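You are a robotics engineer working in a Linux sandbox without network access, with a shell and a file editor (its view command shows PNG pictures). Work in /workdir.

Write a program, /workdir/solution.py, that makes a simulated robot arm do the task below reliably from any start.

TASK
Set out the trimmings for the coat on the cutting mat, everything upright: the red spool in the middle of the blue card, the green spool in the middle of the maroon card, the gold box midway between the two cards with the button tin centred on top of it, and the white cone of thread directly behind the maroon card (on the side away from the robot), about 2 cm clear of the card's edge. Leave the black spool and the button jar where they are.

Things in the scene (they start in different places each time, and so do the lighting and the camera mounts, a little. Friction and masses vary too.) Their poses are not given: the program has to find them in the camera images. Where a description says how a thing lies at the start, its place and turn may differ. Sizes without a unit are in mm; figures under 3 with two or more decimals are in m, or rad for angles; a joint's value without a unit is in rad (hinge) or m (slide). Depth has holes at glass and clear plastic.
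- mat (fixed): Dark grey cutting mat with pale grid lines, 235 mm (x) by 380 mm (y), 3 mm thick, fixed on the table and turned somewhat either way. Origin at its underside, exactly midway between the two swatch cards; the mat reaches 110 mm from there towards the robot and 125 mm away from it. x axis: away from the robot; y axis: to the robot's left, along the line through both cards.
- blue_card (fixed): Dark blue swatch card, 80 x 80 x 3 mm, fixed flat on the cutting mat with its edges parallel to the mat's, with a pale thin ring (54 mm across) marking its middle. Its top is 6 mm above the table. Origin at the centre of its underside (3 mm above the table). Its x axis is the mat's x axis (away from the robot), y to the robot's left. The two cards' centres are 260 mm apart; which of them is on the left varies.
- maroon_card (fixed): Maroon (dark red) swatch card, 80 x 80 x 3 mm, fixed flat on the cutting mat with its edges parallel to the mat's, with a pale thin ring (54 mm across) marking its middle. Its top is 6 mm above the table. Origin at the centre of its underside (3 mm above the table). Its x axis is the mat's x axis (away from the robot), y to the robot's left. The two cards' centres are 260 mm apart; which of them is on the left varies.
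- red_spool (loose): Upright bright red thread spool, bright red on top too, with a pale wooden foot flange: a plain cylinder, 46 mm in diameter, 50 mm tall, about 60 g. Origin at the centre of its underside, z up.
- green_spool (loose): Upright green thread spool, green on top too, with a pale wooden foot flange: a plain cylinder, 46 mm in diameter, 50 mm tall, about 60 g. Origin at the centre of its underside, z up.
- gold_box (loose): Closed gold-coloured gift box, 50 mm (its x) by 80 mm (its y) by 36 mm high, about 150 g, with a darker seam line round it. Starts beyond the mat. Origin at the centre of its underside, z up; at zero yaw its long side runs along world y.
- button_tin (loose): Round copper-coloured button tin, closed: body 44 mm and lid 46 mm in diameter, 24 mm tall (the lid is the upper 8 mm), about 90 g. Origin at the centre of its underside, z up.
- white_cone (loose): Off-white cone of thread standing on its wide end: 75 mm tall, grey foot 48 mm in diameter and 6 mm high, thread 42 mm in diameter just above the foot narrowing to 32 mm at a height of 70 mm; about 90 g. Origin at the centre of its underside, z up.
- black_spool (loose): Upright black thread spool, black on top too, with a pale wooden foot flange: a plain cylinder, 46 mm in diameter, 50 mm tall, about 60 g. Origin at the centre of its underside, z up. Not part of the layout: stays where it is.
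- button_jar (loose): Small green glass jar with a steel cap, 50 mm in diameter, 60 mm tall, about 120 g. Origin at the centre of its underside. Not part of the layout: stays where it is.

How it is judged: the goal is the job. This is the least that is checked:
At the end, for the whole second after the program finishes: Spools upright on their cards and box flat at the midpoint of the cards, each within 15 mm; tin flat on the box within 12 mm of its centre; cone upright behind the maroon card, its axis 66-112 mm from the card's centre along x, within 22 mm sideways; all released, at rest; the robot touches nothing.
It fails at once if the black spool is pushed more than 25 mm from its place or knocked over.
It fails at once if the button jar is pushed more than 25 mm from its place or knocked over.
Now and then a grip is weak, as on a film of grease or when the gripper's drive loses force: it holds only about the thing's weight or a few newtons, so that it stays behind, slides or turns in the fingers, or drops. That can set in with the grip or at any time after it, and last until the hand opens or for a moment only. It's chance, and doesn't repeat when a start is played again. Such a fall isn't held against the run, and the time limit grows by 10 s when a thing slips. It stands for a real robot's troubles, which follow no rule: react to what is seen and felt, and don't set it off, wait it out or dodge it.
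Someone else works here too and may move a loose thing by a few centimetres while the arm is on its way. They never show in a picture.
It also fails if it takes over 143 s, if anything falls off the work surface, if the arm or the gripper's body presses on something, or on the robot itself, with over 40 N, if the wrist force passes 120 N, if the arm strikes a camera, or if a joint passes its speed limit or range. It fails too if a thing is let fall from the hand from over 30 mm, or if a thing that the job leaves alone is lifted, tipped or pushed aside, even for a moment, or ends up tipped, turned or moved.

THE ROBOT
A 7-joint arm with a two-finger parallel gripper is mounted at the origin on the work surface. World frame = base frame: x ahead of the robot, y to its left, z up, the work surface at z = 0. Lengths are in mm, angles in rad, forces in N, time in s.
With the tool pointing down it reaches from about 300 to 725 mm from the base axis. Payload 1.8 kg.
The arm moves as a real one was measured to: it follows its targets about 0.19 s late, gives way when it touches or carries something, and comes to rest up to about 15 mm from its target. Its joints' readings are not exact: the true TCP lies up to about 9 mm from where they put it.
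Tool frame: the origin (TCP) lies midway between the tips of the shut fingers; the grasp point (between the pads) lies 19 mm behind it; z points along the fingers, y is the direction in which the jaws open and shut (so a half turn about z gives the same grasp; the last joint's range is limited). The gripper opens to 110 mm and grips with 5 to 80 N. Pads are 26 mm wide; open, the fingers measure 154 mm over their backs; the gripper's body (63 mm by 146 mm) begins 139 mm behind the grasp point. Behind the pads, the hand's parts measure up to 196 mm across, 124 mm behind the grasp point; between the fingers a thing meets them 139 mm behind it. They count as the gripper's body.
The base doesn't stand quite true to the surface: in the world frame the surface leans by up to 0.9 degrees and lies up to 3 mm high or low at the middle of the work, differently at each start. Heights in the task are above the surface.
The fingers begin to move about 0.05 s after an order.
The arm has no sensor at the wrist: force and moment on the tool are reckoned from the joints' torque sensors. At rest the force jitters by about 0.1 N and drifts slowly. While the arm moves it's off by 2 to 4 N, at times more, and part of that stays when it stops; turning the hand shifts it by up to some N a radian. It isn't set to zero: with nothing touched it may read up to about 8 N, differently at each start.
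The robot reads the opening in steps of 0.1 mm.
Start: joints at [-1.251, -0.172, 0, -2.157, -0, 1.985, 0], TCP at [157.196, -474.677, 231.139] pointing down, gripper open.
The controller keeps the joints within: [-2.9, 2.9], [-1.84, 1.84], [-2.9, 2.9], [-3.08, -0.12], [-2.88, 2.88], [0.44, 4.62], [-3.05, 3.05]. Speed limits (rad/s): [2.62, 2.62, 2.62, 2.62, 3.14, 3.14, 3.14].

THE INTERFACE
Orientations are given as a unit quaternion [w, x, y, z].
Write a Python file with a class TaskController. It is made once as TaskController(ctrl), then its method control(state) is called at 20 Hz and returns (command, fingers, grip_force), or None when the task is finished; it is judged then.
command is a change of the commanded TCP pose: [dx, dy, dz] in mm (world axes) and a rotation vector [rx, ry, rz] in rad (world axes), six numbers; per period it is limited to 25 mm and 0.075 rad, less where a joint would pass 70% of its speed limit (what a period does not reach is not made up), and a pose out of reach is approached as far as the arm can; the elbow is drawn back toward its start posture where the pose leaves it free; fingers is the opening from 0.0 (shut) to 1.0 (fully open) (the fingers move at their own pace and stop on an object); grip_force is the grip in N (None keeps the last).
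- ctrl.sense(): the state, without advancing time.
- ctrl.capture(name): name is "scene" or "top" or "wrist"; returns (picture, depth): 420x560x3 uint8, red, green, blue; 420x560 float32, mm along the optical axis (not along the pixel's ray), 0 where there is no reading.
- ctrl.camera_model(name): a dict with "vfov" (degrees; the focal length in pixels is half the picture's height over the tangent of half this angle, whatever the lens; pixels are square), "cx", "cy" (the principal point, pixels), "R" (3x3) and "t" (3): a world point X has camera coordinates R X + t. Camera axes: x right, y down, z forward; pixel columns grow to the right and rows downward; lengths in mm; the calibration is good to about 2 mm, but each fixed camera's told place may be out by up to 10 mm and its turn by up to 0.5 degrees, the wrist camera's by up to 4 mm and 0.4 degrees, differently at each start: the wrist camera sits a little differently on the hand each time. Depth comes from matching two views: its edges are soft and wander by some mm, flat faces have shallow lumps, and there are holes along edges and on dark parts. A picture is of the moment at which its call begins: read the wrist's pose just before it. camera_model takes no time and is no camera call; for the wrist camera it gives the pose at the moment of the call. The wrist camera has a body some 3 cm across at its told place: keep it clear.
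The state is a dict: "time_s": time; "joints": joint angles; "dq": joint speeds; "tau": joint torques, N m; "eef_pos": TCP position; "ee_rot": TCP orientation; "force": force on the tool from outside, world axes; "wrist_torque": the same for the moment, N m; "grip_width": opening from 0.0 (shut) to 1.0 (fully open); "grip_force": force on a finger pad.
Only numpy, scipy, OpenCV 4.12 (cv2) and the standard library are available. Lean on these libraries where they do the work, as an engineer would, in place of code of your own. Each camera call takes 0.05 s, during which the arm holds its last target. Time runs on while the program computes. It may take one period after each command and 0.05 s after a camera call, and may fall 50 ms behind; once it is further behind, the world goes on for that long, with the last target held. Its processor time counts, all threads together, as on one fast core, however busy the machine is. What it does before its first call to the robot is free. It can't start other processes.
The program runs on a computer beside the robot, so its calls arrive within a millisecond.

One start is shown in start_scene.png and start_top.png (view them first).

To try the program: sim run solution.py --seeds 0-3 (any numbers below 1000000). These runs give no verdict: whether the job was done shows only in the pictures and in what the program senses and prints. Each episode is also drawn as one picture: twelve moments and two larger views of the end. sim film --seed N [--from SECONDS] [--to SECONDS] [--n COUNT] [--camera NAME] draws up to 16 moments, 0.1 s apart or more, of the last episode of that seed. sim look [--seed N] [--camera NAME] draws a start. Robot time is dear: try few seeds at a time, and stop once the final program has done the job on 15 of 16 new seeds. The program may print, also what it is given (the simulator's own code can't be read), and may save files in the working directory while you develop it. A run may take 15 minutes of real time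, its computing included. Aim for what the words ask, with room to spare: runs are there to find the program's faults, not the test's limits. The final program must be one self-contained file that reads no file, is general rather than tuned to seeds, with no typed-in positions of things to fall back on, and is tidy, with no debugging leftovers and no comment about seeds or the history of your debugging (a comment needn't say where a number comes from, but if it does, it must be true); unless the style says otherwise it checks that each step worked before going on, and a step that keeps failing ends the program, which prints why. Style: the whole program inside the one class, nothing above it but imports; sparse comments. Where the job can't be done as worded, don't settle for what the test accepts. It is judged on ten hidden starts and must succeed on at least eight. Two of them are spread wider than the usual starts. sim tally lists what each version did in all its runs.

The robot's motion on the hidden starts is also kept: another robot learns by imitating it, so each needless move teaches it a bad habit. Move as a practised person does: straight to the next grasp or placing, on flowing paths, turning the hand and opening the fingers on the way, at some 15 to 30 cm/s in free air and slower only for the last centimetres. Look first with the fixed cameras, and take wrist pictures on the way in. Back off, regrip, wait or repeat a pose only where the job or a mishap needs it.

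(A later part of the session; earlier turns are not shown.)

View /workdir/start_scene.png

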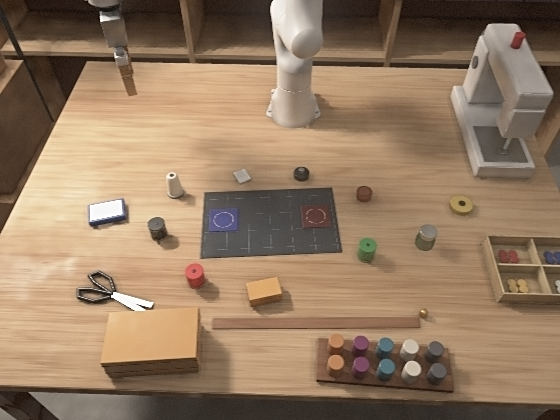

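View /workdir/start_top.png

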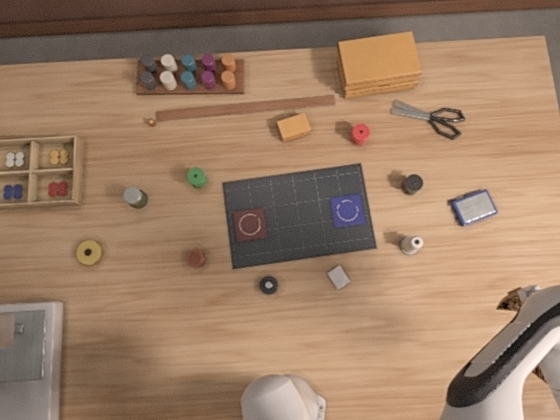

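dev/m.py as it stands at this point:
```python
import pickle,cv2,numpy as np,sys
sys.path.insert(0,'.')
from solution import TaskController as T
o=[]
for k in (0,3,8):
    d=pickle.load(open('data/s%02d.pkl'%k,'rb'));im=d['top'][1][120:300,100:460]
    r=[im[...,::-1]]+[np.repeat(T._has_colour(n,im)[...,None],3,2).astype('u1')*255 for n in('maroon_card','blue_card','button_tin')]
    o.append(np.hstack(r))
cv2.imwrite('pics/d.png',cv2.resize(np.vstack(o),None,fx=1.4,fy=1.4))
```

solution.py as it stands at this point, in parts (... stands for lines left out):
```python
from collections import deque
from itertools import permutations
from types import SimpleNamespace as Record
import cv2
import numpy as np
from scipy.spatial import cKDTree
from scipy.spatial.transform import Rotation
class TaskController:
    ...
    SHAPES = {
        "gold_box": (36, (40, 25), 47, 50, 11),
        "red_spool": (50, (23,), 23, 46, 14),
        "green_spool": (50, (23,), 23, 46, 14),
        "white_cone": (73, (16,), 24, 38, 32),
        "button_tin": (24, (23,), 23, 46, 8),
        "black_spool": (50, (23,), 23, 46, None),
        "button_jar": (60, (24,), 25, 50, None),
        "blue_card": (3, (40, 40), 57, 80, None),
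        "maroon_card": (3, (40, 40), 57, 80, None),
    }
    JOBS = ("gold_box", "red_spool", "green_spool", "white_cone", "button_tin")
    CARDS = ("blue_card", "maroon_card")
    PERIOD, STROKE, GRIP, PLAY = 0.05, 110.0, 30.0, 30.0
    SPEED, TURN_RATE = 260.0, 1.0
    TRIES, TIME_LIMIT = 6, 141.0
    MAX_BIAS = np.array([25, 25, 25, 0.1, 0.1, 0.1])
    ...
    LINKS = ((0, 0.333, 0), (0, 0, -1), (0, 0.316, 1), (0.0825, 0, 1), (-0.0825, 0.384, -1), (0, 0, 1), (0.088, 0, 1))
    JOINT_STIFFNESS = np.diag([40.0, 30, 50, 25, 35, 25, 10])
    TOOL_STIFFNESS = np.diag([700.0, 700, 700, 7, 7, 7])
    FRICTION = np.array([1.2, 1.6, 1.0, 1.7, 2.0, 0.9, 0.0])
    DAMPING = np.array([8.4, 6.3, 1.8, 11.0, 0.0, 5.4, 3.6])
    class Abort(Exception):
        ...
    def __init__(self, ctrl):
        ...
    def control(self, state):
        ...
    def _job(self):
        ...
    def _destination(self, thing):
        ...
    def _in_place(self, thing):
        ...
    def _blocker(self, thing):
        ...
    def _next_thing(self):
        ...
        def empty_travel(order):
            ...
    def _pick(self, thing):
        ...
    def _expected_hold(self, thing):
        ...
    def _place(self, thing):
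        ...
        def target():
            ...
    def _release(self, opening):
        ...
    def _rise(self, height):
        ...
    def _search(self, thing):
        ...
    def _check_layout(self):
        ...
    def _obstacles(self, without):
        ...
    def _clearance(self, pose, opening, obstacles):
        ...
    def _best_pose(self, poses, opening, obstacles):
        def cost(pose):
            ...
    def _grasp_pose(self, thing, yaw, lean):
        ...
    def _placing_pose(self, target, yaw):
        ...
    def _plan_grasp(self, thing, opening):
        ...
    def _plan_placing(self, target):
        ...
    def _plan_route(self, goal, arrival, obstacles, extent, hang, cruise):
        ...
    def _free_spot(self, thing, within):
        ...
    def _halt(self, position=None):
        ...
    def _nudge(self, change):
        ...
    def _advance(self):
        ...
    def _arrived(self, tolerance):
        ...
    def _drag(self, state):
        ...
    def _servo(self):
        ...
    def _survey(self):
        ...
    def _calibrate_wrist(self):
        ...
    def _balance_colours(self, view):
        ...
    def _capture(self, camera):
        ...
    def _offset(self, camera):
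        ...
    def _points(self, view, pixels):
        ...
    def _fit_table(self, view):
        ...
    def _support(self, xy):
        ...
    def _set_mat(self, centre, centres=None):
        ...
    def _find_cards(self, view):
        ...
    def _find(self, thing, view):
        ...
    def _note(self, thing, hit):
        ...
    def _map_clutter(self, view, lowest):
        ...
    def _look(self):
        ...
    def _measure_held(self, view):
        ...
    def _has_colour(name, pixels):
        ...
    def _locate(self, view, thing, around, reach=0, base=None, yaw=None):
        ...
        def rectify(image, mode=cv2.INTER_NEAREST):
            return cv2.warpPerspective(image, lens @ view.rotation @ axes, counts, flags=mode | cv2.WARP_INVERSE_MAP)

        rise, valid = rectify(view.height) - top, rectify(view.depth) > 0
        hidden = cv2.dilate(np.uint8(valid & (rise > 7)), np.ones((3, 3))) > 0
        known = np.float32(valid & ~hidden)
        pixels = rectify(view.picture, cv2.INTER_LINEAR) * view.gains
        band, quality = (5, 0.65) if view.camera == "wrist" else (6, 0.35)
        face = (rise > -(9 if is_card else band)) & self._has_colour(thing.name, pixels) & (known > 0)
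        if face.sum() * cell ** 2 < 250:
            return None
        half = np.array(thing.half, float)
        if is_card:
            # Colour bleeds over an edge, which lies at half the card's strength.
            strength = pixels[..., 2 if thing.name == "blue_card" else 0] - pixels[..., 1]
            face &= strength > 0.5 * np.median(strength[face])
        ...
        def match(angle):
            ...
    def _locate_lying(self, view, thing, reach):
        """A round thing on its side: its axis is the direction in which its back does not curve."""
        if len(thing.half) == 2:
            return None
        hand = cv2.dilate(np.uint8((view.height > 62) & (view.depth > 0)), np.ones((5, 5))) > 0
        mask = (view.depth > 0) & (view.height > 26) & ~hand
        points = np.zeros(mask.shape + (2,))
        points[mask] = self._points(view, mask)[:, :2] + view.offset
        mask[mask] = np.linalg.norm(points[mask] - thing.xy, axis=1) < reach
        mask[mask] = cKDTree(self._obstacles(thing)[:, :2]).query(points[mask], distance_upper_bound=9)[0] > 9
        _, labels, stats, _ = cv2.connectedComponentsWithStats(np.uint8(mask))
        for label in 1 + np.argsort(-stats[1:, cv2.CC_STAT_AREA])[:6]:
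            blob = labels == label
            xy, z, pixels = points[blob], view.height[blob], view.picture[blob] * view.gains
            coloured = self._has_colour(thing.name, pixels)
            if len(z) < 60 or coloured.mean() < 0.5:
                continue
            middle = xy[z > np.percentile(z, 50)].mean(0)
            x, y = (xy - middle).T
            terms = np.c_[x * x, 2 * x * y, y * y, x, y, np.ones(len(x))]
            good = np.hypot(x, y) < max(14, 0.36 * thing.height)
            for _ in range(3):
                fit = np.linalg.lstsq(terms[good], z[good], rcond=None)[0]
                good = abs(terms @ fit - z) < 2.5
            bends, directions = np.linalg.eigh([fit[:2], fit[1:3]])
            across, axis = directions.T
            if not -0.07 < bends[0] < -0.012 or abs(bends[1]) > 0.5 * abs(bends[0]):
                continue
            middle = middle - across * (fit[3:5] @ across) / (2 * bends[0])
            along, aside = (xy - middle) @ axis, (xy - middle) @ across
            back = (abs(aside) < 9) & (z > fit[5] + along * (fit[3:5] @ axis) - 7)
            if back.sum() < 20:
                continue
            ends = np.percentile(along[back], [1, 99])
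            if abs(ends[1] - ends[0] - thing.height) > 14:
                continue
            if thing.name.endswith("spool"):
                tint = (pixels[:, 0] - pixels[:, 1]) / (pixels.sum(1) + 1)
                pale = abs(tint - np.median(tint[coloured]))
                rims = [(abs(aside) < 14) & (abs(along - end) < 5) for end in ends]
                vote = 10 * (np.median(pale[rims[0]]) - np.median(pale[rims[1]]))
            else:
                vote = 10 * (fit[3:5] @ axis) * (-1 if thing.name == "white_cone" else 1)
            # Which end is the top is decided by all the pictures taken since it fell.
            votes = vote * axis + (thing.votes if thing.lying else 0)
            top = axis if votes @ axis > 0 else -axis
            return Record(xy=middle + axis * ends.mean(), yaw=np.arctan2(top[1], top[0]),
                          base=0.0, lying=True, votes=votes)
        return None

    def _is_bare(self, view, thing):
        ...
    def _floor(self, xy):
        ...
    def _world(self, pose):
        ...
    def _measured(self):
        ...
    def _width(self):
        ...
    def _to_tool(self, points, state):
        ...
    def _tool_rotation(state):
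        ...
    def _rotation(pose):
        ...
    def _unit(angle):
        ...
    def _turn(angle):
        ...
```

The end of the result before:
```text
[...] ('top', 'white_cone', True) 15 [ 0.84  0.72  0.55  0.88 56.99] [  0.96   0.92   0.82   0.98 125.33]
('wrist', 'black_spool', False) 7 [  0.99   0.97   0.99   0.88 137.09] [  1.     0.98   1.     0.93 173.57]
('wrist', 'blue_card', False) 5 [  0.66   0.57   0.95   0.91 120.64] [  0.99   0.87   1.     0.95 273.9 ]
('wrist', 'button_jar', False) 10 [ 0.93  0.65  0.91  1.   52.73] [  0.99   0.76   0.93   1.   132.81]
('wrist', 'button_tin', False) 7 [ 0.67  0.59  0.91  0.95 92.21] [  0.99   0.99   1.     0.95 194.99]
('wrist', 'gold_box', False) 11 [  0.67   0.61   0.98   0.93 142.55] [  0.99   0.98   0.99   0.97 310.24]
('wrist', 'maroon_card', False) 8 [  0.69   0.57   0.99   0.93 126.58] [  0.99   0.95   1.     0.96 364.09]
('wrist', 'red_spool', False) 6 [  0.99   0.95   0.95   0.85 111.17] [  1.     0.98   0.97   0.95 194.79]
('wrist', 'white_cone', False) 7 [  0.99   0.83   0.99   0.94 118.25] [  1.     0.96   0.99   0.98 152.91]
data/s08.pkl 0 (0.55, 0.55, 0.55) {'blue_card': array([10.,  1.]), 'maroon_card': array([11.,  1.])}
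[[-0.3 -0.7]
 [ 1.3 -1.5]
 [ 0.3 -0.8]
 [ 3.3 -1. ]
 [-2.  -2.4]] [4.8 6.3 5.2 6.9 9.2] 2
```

```bash
cd /workdir; rm -f data/pic_*; sim run solution.py --seeds 100-107
```

```text
seed 100: ran (29.04 s, 0.19 s of it while the program computed)
  peaks (forces smoothed over 0.04 s; joint_speed as a share of its limit): {'wrist_N': 7.83, 'joint_speed': 0.36}
  printed:
    Done: everything is in its place.
seed 101: ran (30.45 s, 0.15 s of it while the program computed)
  peaks (forces smoothed over 0.04 s; joint_speed as a share of its limit): {'wrist_N': 7.38, 'joint_speed': 0.45}
  printed:
    Done: everything is in its place.
seed 102: ran (28.75 s, 0.15 s of it while the program computed)
  peaks (forces smoothed over 0.04 s; joint_speed as a share of its limit): {'wrist_N': 8.23, 'joint_speed': 0.39}; upsets: ['red_spool was moved 26 mm at 1.8 s']
  printed:
    Done: everything is in its place.
seed 103: ran (31.48 s, 0.18 s of it while the program computed)
  peaks (forces smoothed over 0.04 s; joint_speed as a share of its limit): {'wrist_N': 7.48, 'joint_speed': 0.41}; upsets: ['red_spool was moved 18 mm at 1.8 s']
  printed:
    Done: everything is in its place.
seed 104: ran (32.82 s, 0.17 s of it while the program computed)
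  peaks (forces smoothed over 0.04 s; joint_speed as a share of its limit): {'wrist_N': 7.84, 'joint_speed': 0.42}
  printed:
    The gold_box slipped.
    Done: everything is in its place.
seed 105: ran (31.45 s, 0.2 s of it while the program computed)
  peaks (forces smoothed over 0.04 s; joint_speed as a share of its limit): {'wrist_N': 7.55, 'joint_speed': 0.51}; upsets: ['red_spool was moved 29 mm at 7.5 s']
  printed:
    Done: everything is in its place.
seed 106: ran (28.47 s, 0.32 s of it while the program computed)
  peaks (forces smoothed over 0.04 s; joint_speed as a share of its limit): {'wrist_N': 8.93, 'joint_speed': 0.41}
  printed:
    Done: everything is in its place.
seed 107: ran (31.41 s, 0.16 s of it while the program computed)
  peaks (forces smoothed over 0.04 s; joint_speed as a share of its limit): {'wrist_N': 7.62, 'joint_speed': 0.38}
  printed:
    Done: everything is in its place.
seed 100 drawn, picture: /workdir/pics/film_43_100.png
seed 101 drawn, picture: /workdir/pics/film_43_101.png
seed 102 drawn, picture: /workdir/pics/film_43_102.png
seed 103 drawn, picture: /workdir/pics/film_43_103.png
seed 104 drawn, picture: /workdir/pics/film_43_104.png
seed 105 drawn, picture: /workdir/pics/film_43_105.png
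seed 106 drawn, picture: /workdir/pics/film_43_106.png
seed 107 drawn, picture: /workdir/pics/film_43_107.png
8 run
```

```bash
cd /workdir; cat > dev/mon.py <<'E'
import cv2,sys,glob,numpy as np
o=[]
for s in range(int(sys.argv[1]),int(sys.argv[1])+8):
    im=cv2.imread(sorted(glob.glob('pics/film_*_%d.png'%s))[-1])
    z=lambda a:cv2.resize(a[60:200,50:250],(300,210),interpolation=cv2.INTER_CUBIC)
    t=np.hstack([cv2.resize(im[675:,:600],(560,420)),np.vstack([z(im[:225,:300]),z(im[450:675,900:])])]);cv2.putText(t,str(s),(480,30),0,.9,(0,255,255),2);o.append(t)
cv2.imwrite('pics/d.png',np.vstack([np.hstack(o[k:k+2]) for k in(0,2,4,6)]))
E
python3 dev/mon.py 100
```

View /workdir/pics/d.png

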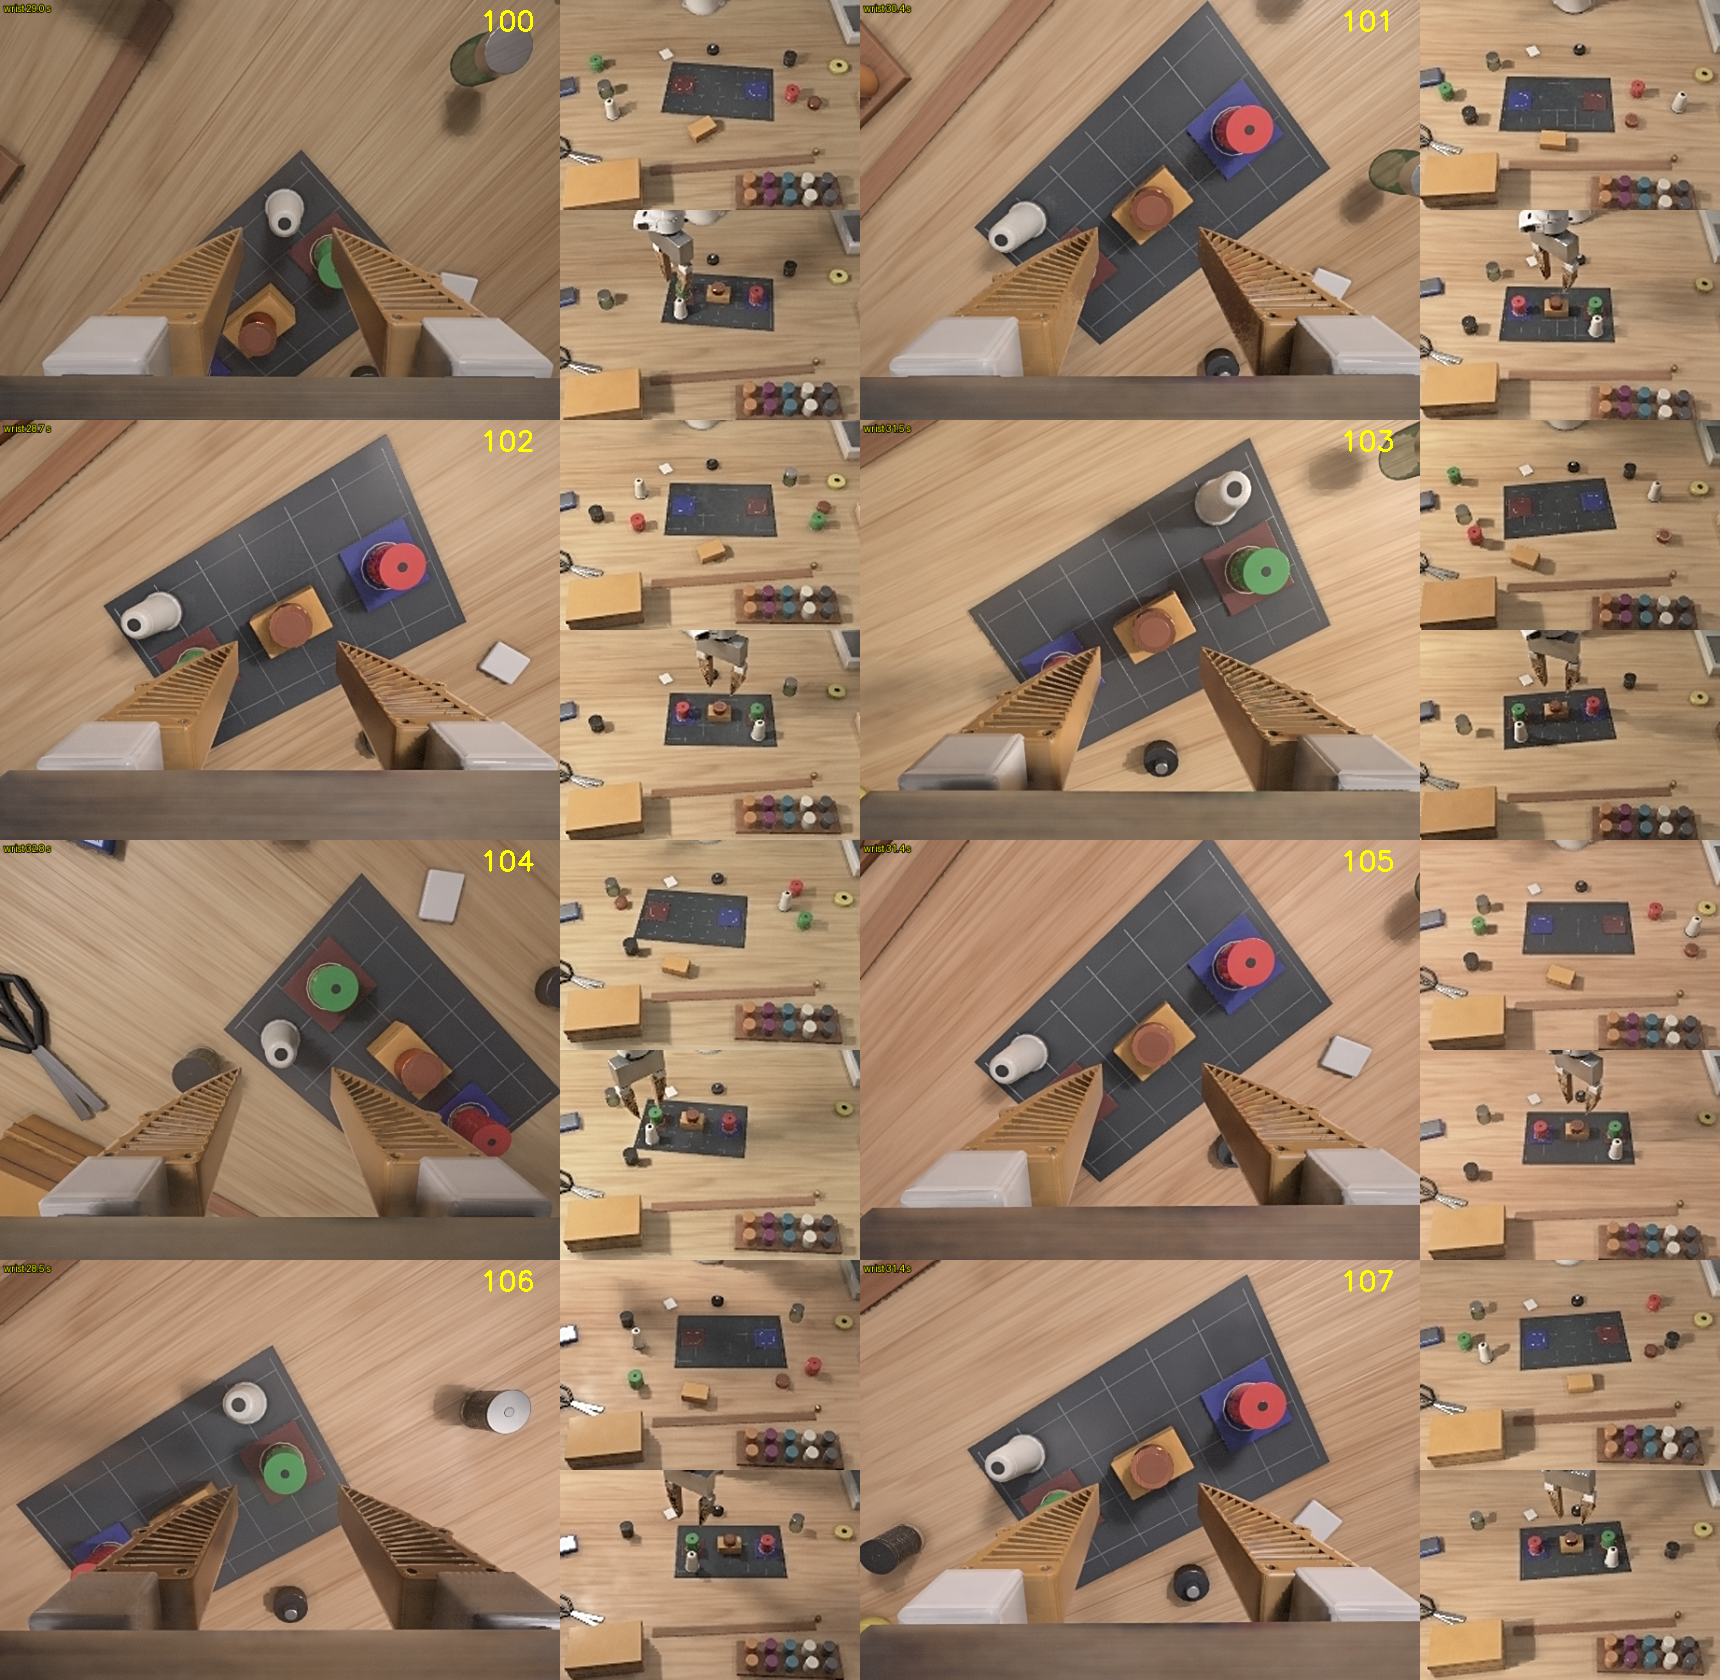

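```bash
cd /workdir; python3 - <<'E'
s=open('solution.py').read()
a='''        face = (rise > -(9 if is_card else band)) & self._has_colour(thing.name, pixels) & (known > 0)
'''
assert a in s
s=s.replace(a,'''        coloured = self._has_colour(thing.name, pixels)
        if view.camera == "wrist" and not is_card:
            # Glare washes the colour out; height and shape still tell.
            coloured |= pixels.max(2) > 240
        face = (rise > -(9 if is_card else band)) & coloured & (known > 0)
''')
open('solution.py','w').write(s)
E
sim run solution.py --seeds 200-207 | grep -v drawn; python3 dev/mon.py 200
```

View /workdir/pics/d.png

```text
seed 200: ran (30.6 s, 0.2 s of it while the program computed)
  peaks (forces smoothed over 0.04 s; joint_speed as a share of its limit): {'wrist_N': 8.9, 'joint_speed': 0.38}
  printed:
    Done: everything is in its place.
seed 201: ran (33.72 s, 0.22 s of it while the program computed)
  peaks (forces smoothed over 0.04 s; joint_speed as a share of its limit): {'wrist_N': 8.64, 'joint_speed': 0.38}
  printed:
    Done: everything is in its place.
seed 202: ran (31.39 s, 0.34 s of it while the program computed)
  peaks (forces smoothed over 0.04 s; joint_speed as a share of its limit): {'wrist_N': 7.86, 'joint_speed': 0.4}
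  printed:
    Done: everything is in its place.
seed 203: ran (30.99 s, 0.19 s of it while the program computed)
  peaks (forces smoothed over 0.04 s; joint_speed as a share of its limit): {'wrist_N': 8.65, 'joint_speed': 0.4}; upsets: ['red_spool was moved 23 mm at 24.1 s']
  printed:
    Done: everything is in its place.
seed 204: ran (29.79 s, 0.19 s of it while the program computed)
  peaks (forces smoothed over 0.04 s; joint_speed as a share of its limit): {'wrist_N': 7.62, 'joint_speed': 0.41}
  printed:
    Done: everything is in its place.
seed 205: ran (31.58 s, 0.18 s of it while the program computed)
  peaks (forces smoothed over 0.04 s; joint_speed as a share of its limit): {'wrist_N': 7.44, 'joint_speed': 0.34}; upsets: ['red_spool was moved 21 mm at 8.7 s']
  printed:
    Done: everything is in its place.
seed 206: ran (32.08 s, 0.18 s of it while the program computed)
  peaks (forces smoothed over 0.04 s; joint_speed as a share of its limit): {'wrist_N': 8.68, 'joint_speed': 0.41}; upsets: ['red_spool was moved 22 mm at 14.1 s']
  printed:
    Done: everything is in its place.
seed 207: ran (31.72 s, 0.07 s of it while the program computed)
  peaks (forces smoothed over 0.04 s; joint_speed as a share of its limit): {'wrist_N': 9.97, 'joint_speed': 0.4}; upsets: ['red_spool was moved 16 mm at 7.2 s']
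  printed:
    The gold_box slipped.
    Done: everything is in its place.
8 run
```

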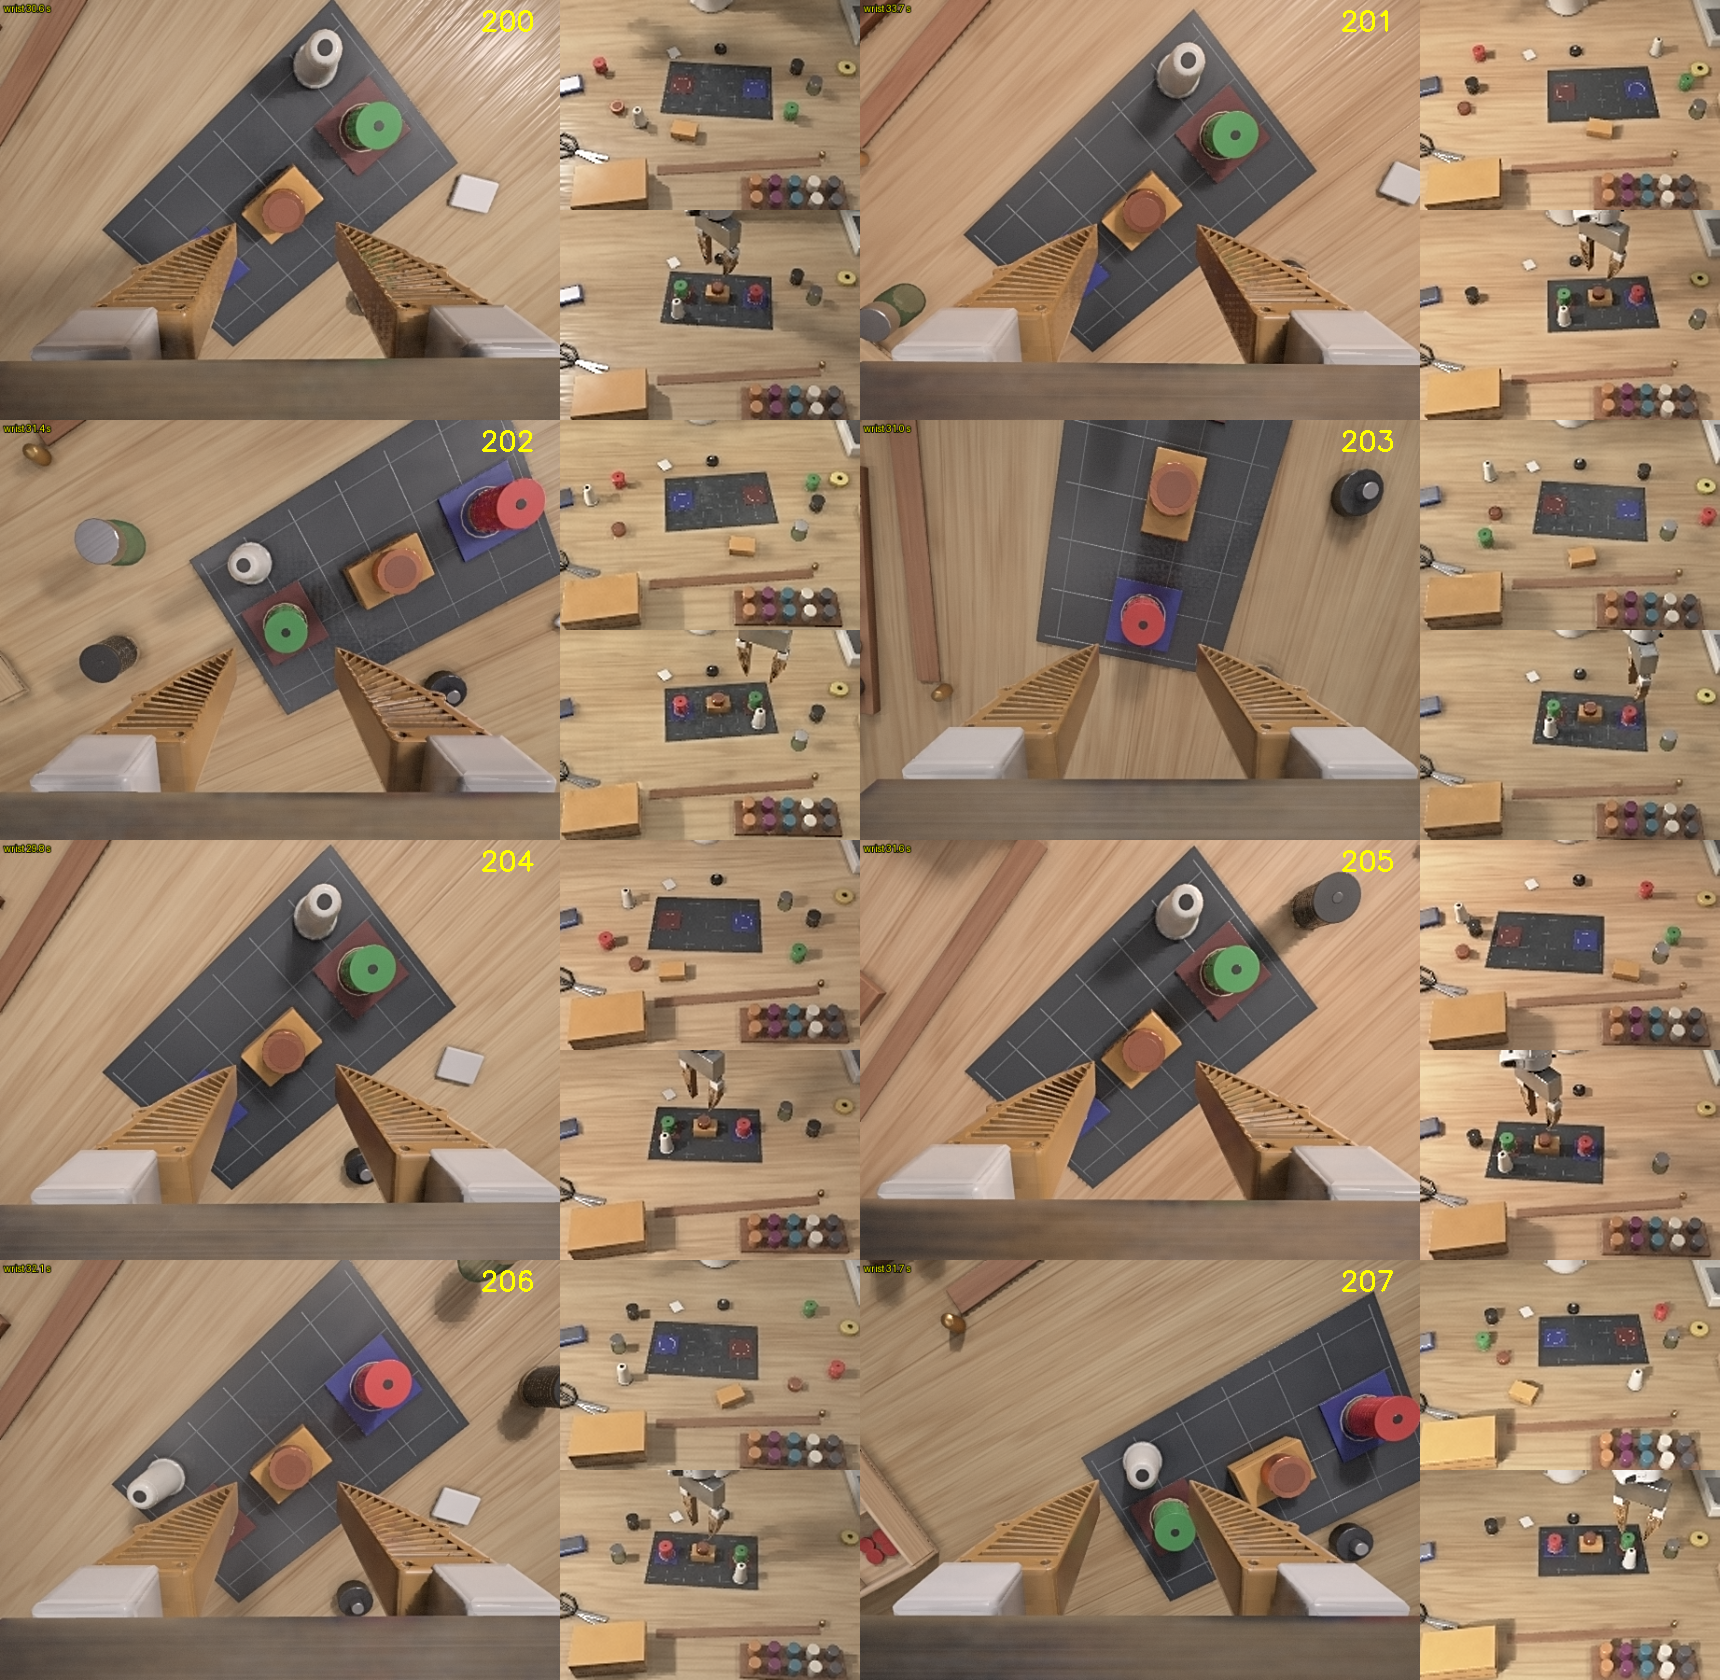

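```bash
cd /workdir; sim run solution.py --seeds 208-215 | grep -v drawn; python3 dev/mon.py 208; sim tally | tail -8; grep -n -i -e seed -e debug -e "open(" solution.py
```

View /workdir/pics/d.png

```text
seed 208: ran (31.97 s, 0.17 s of it while the program computed)
  peaks (forces smoothed over 0.04 s; joint_speed as a share of its limit): {'wrist_N': 8.98, 'joint_speed': 0.5}
  printed:
    The grip on the gold_box is giving way: setting it down for a new one.
    Done: everything is in its place.
seed 209: ran (31.81 s, 0.16 s of it while the program computed)
  peaks (forces smoothed over 0.04 s; joint_speed as a share of its limit): {'wrist_N': 8.08, 'joint_speed': 0.52}
  printed:
    Done: everything is in its place.
seed 210: ran (30.67 s, 0.17 s of it while the program computed)
  peaks (forces smoothed over 0.04 s; joint_speed as a share of its limit): {'wrist_N': 8.21, 'joint_speed': 0.44}; upsets: ['red_spool was moved 23 mm at 1.4 s']
  printed:
    Done: everything is in its place.
seed 211: ran (31.26 s, 0.21 s of it while the program computed)
  peaks (forces smoothed over 0.04 s; joint_speed as a share of its limit): {'wrist_N': 8.15, 'joint_speed': 0.4}; upsets: ['red_spool was moved 22 mm at 1.3 s']
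  printed:
    Done: everything is in its place.
seed 212: ran (31.98 s, 0.18 s of it while the program computed)
  peaks (forces smoothed over 0.04 s; joint_speed as a share of its limit): {'wrist_N': 9.47, 'joint_speed': 0.52}
  printed:
    Done: everything is in its place.
seed 213: ran (32.41 s, 0.16 s of it while the program computed)
  peaks (forces smoothed over 0.04 s; joint_speed as a share of its limit): {'wrist_N': 8.94, 'joint_speed': 0.48}
  printed:
    Done: everything is in its place.
seed 214: ran (31.21 s, 0.16 s of it while the program computed)
  peaks (forces smoothed over 0.04 s; joint_speed as a share of its limit): {'wrist_N': 8.67, 'joint_speed': 0.52}; upsets: ['red_spool was moved 24 mm at 7.0 s']
  printed:
    Done: everything is in its place.
seed 215: ran (29.68 s, 0.18 s of it while the program computed)
  peaks (forces smoothed over 0.04 s; joint_speed as a share of its limit): {'wrist_N': 7.11, 'joint_speed': 0.39}; upsets: ['red_spool was moved 25 mm at 1.7 s']
  printed:
    Done: everything is in its place.
8 run
version 5, dev/traced.py: 3 runs, on seeds 0-2; peak wrist force 11 N, highest fall 0 mm, largest shift of a thing to be left alone 0 mm
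version 6, dev/traced.py: 2 runs, on seeds 2-3; peak wrist force 9 N, highest fall 0 mm, largest shift of a thing to be left alone 0 mm
version 7, dev/traced.py: 2 runs, on seeds 4-5; peak wrist force 18 N, highest fall 14 mm, largest shift of a thing to be left alone 0 mm
version 8, dev/traced.py: 3 runs, on seeds 5-7; peak wrist force 14 N, highest fall 10 mm, largest shift of a thing to be left alone 0 mm
version 9, dev/traced.py: 8 runs, on seeds 8-15; peak wrist force 10 N, highest fall 0 mm, largest shift of a thing to be left alone 0 mm
version 10, dev/traced.py: 3 runs, on seeds 16-18; peak wrist force 10 N, highest fall 14 mm, largest shift of a thing to be left alone 0 mm
version 11, solution.py: 8 runs, on seeds 100-107; peak wrist force 9 N, highest fall 0 mm, largest shift of a thing to be left alone 0 mm
version 12, solution.py as it stands: 16 runs, on seeds 200-215; peak wrist force 10 N, highest fall 0 mm, largest shift of a thing to be left alone 0 mm
```

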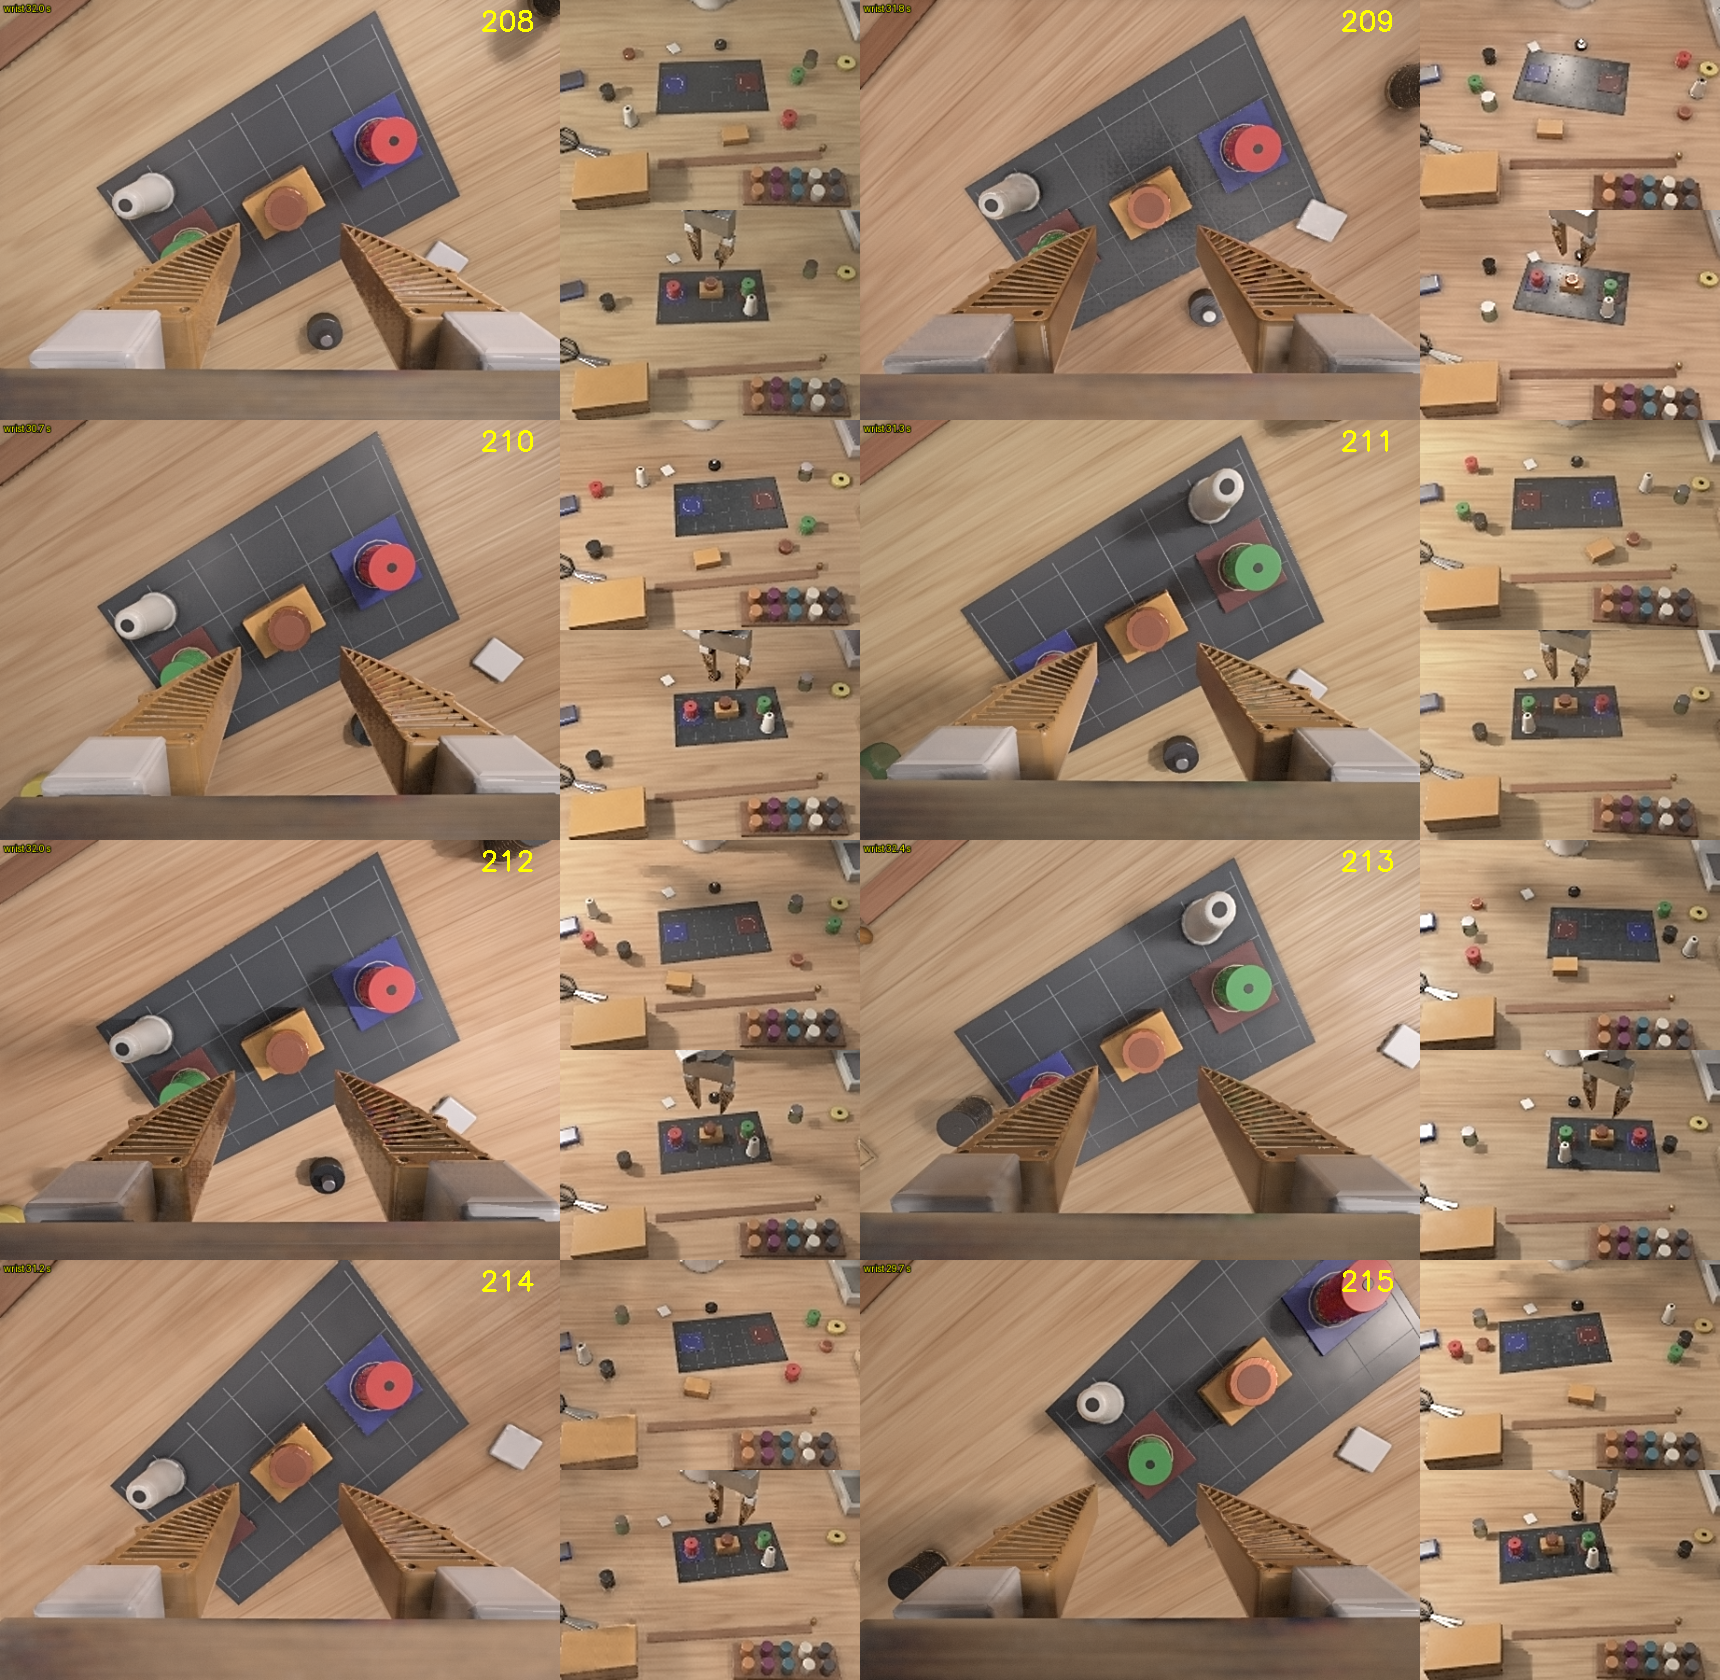

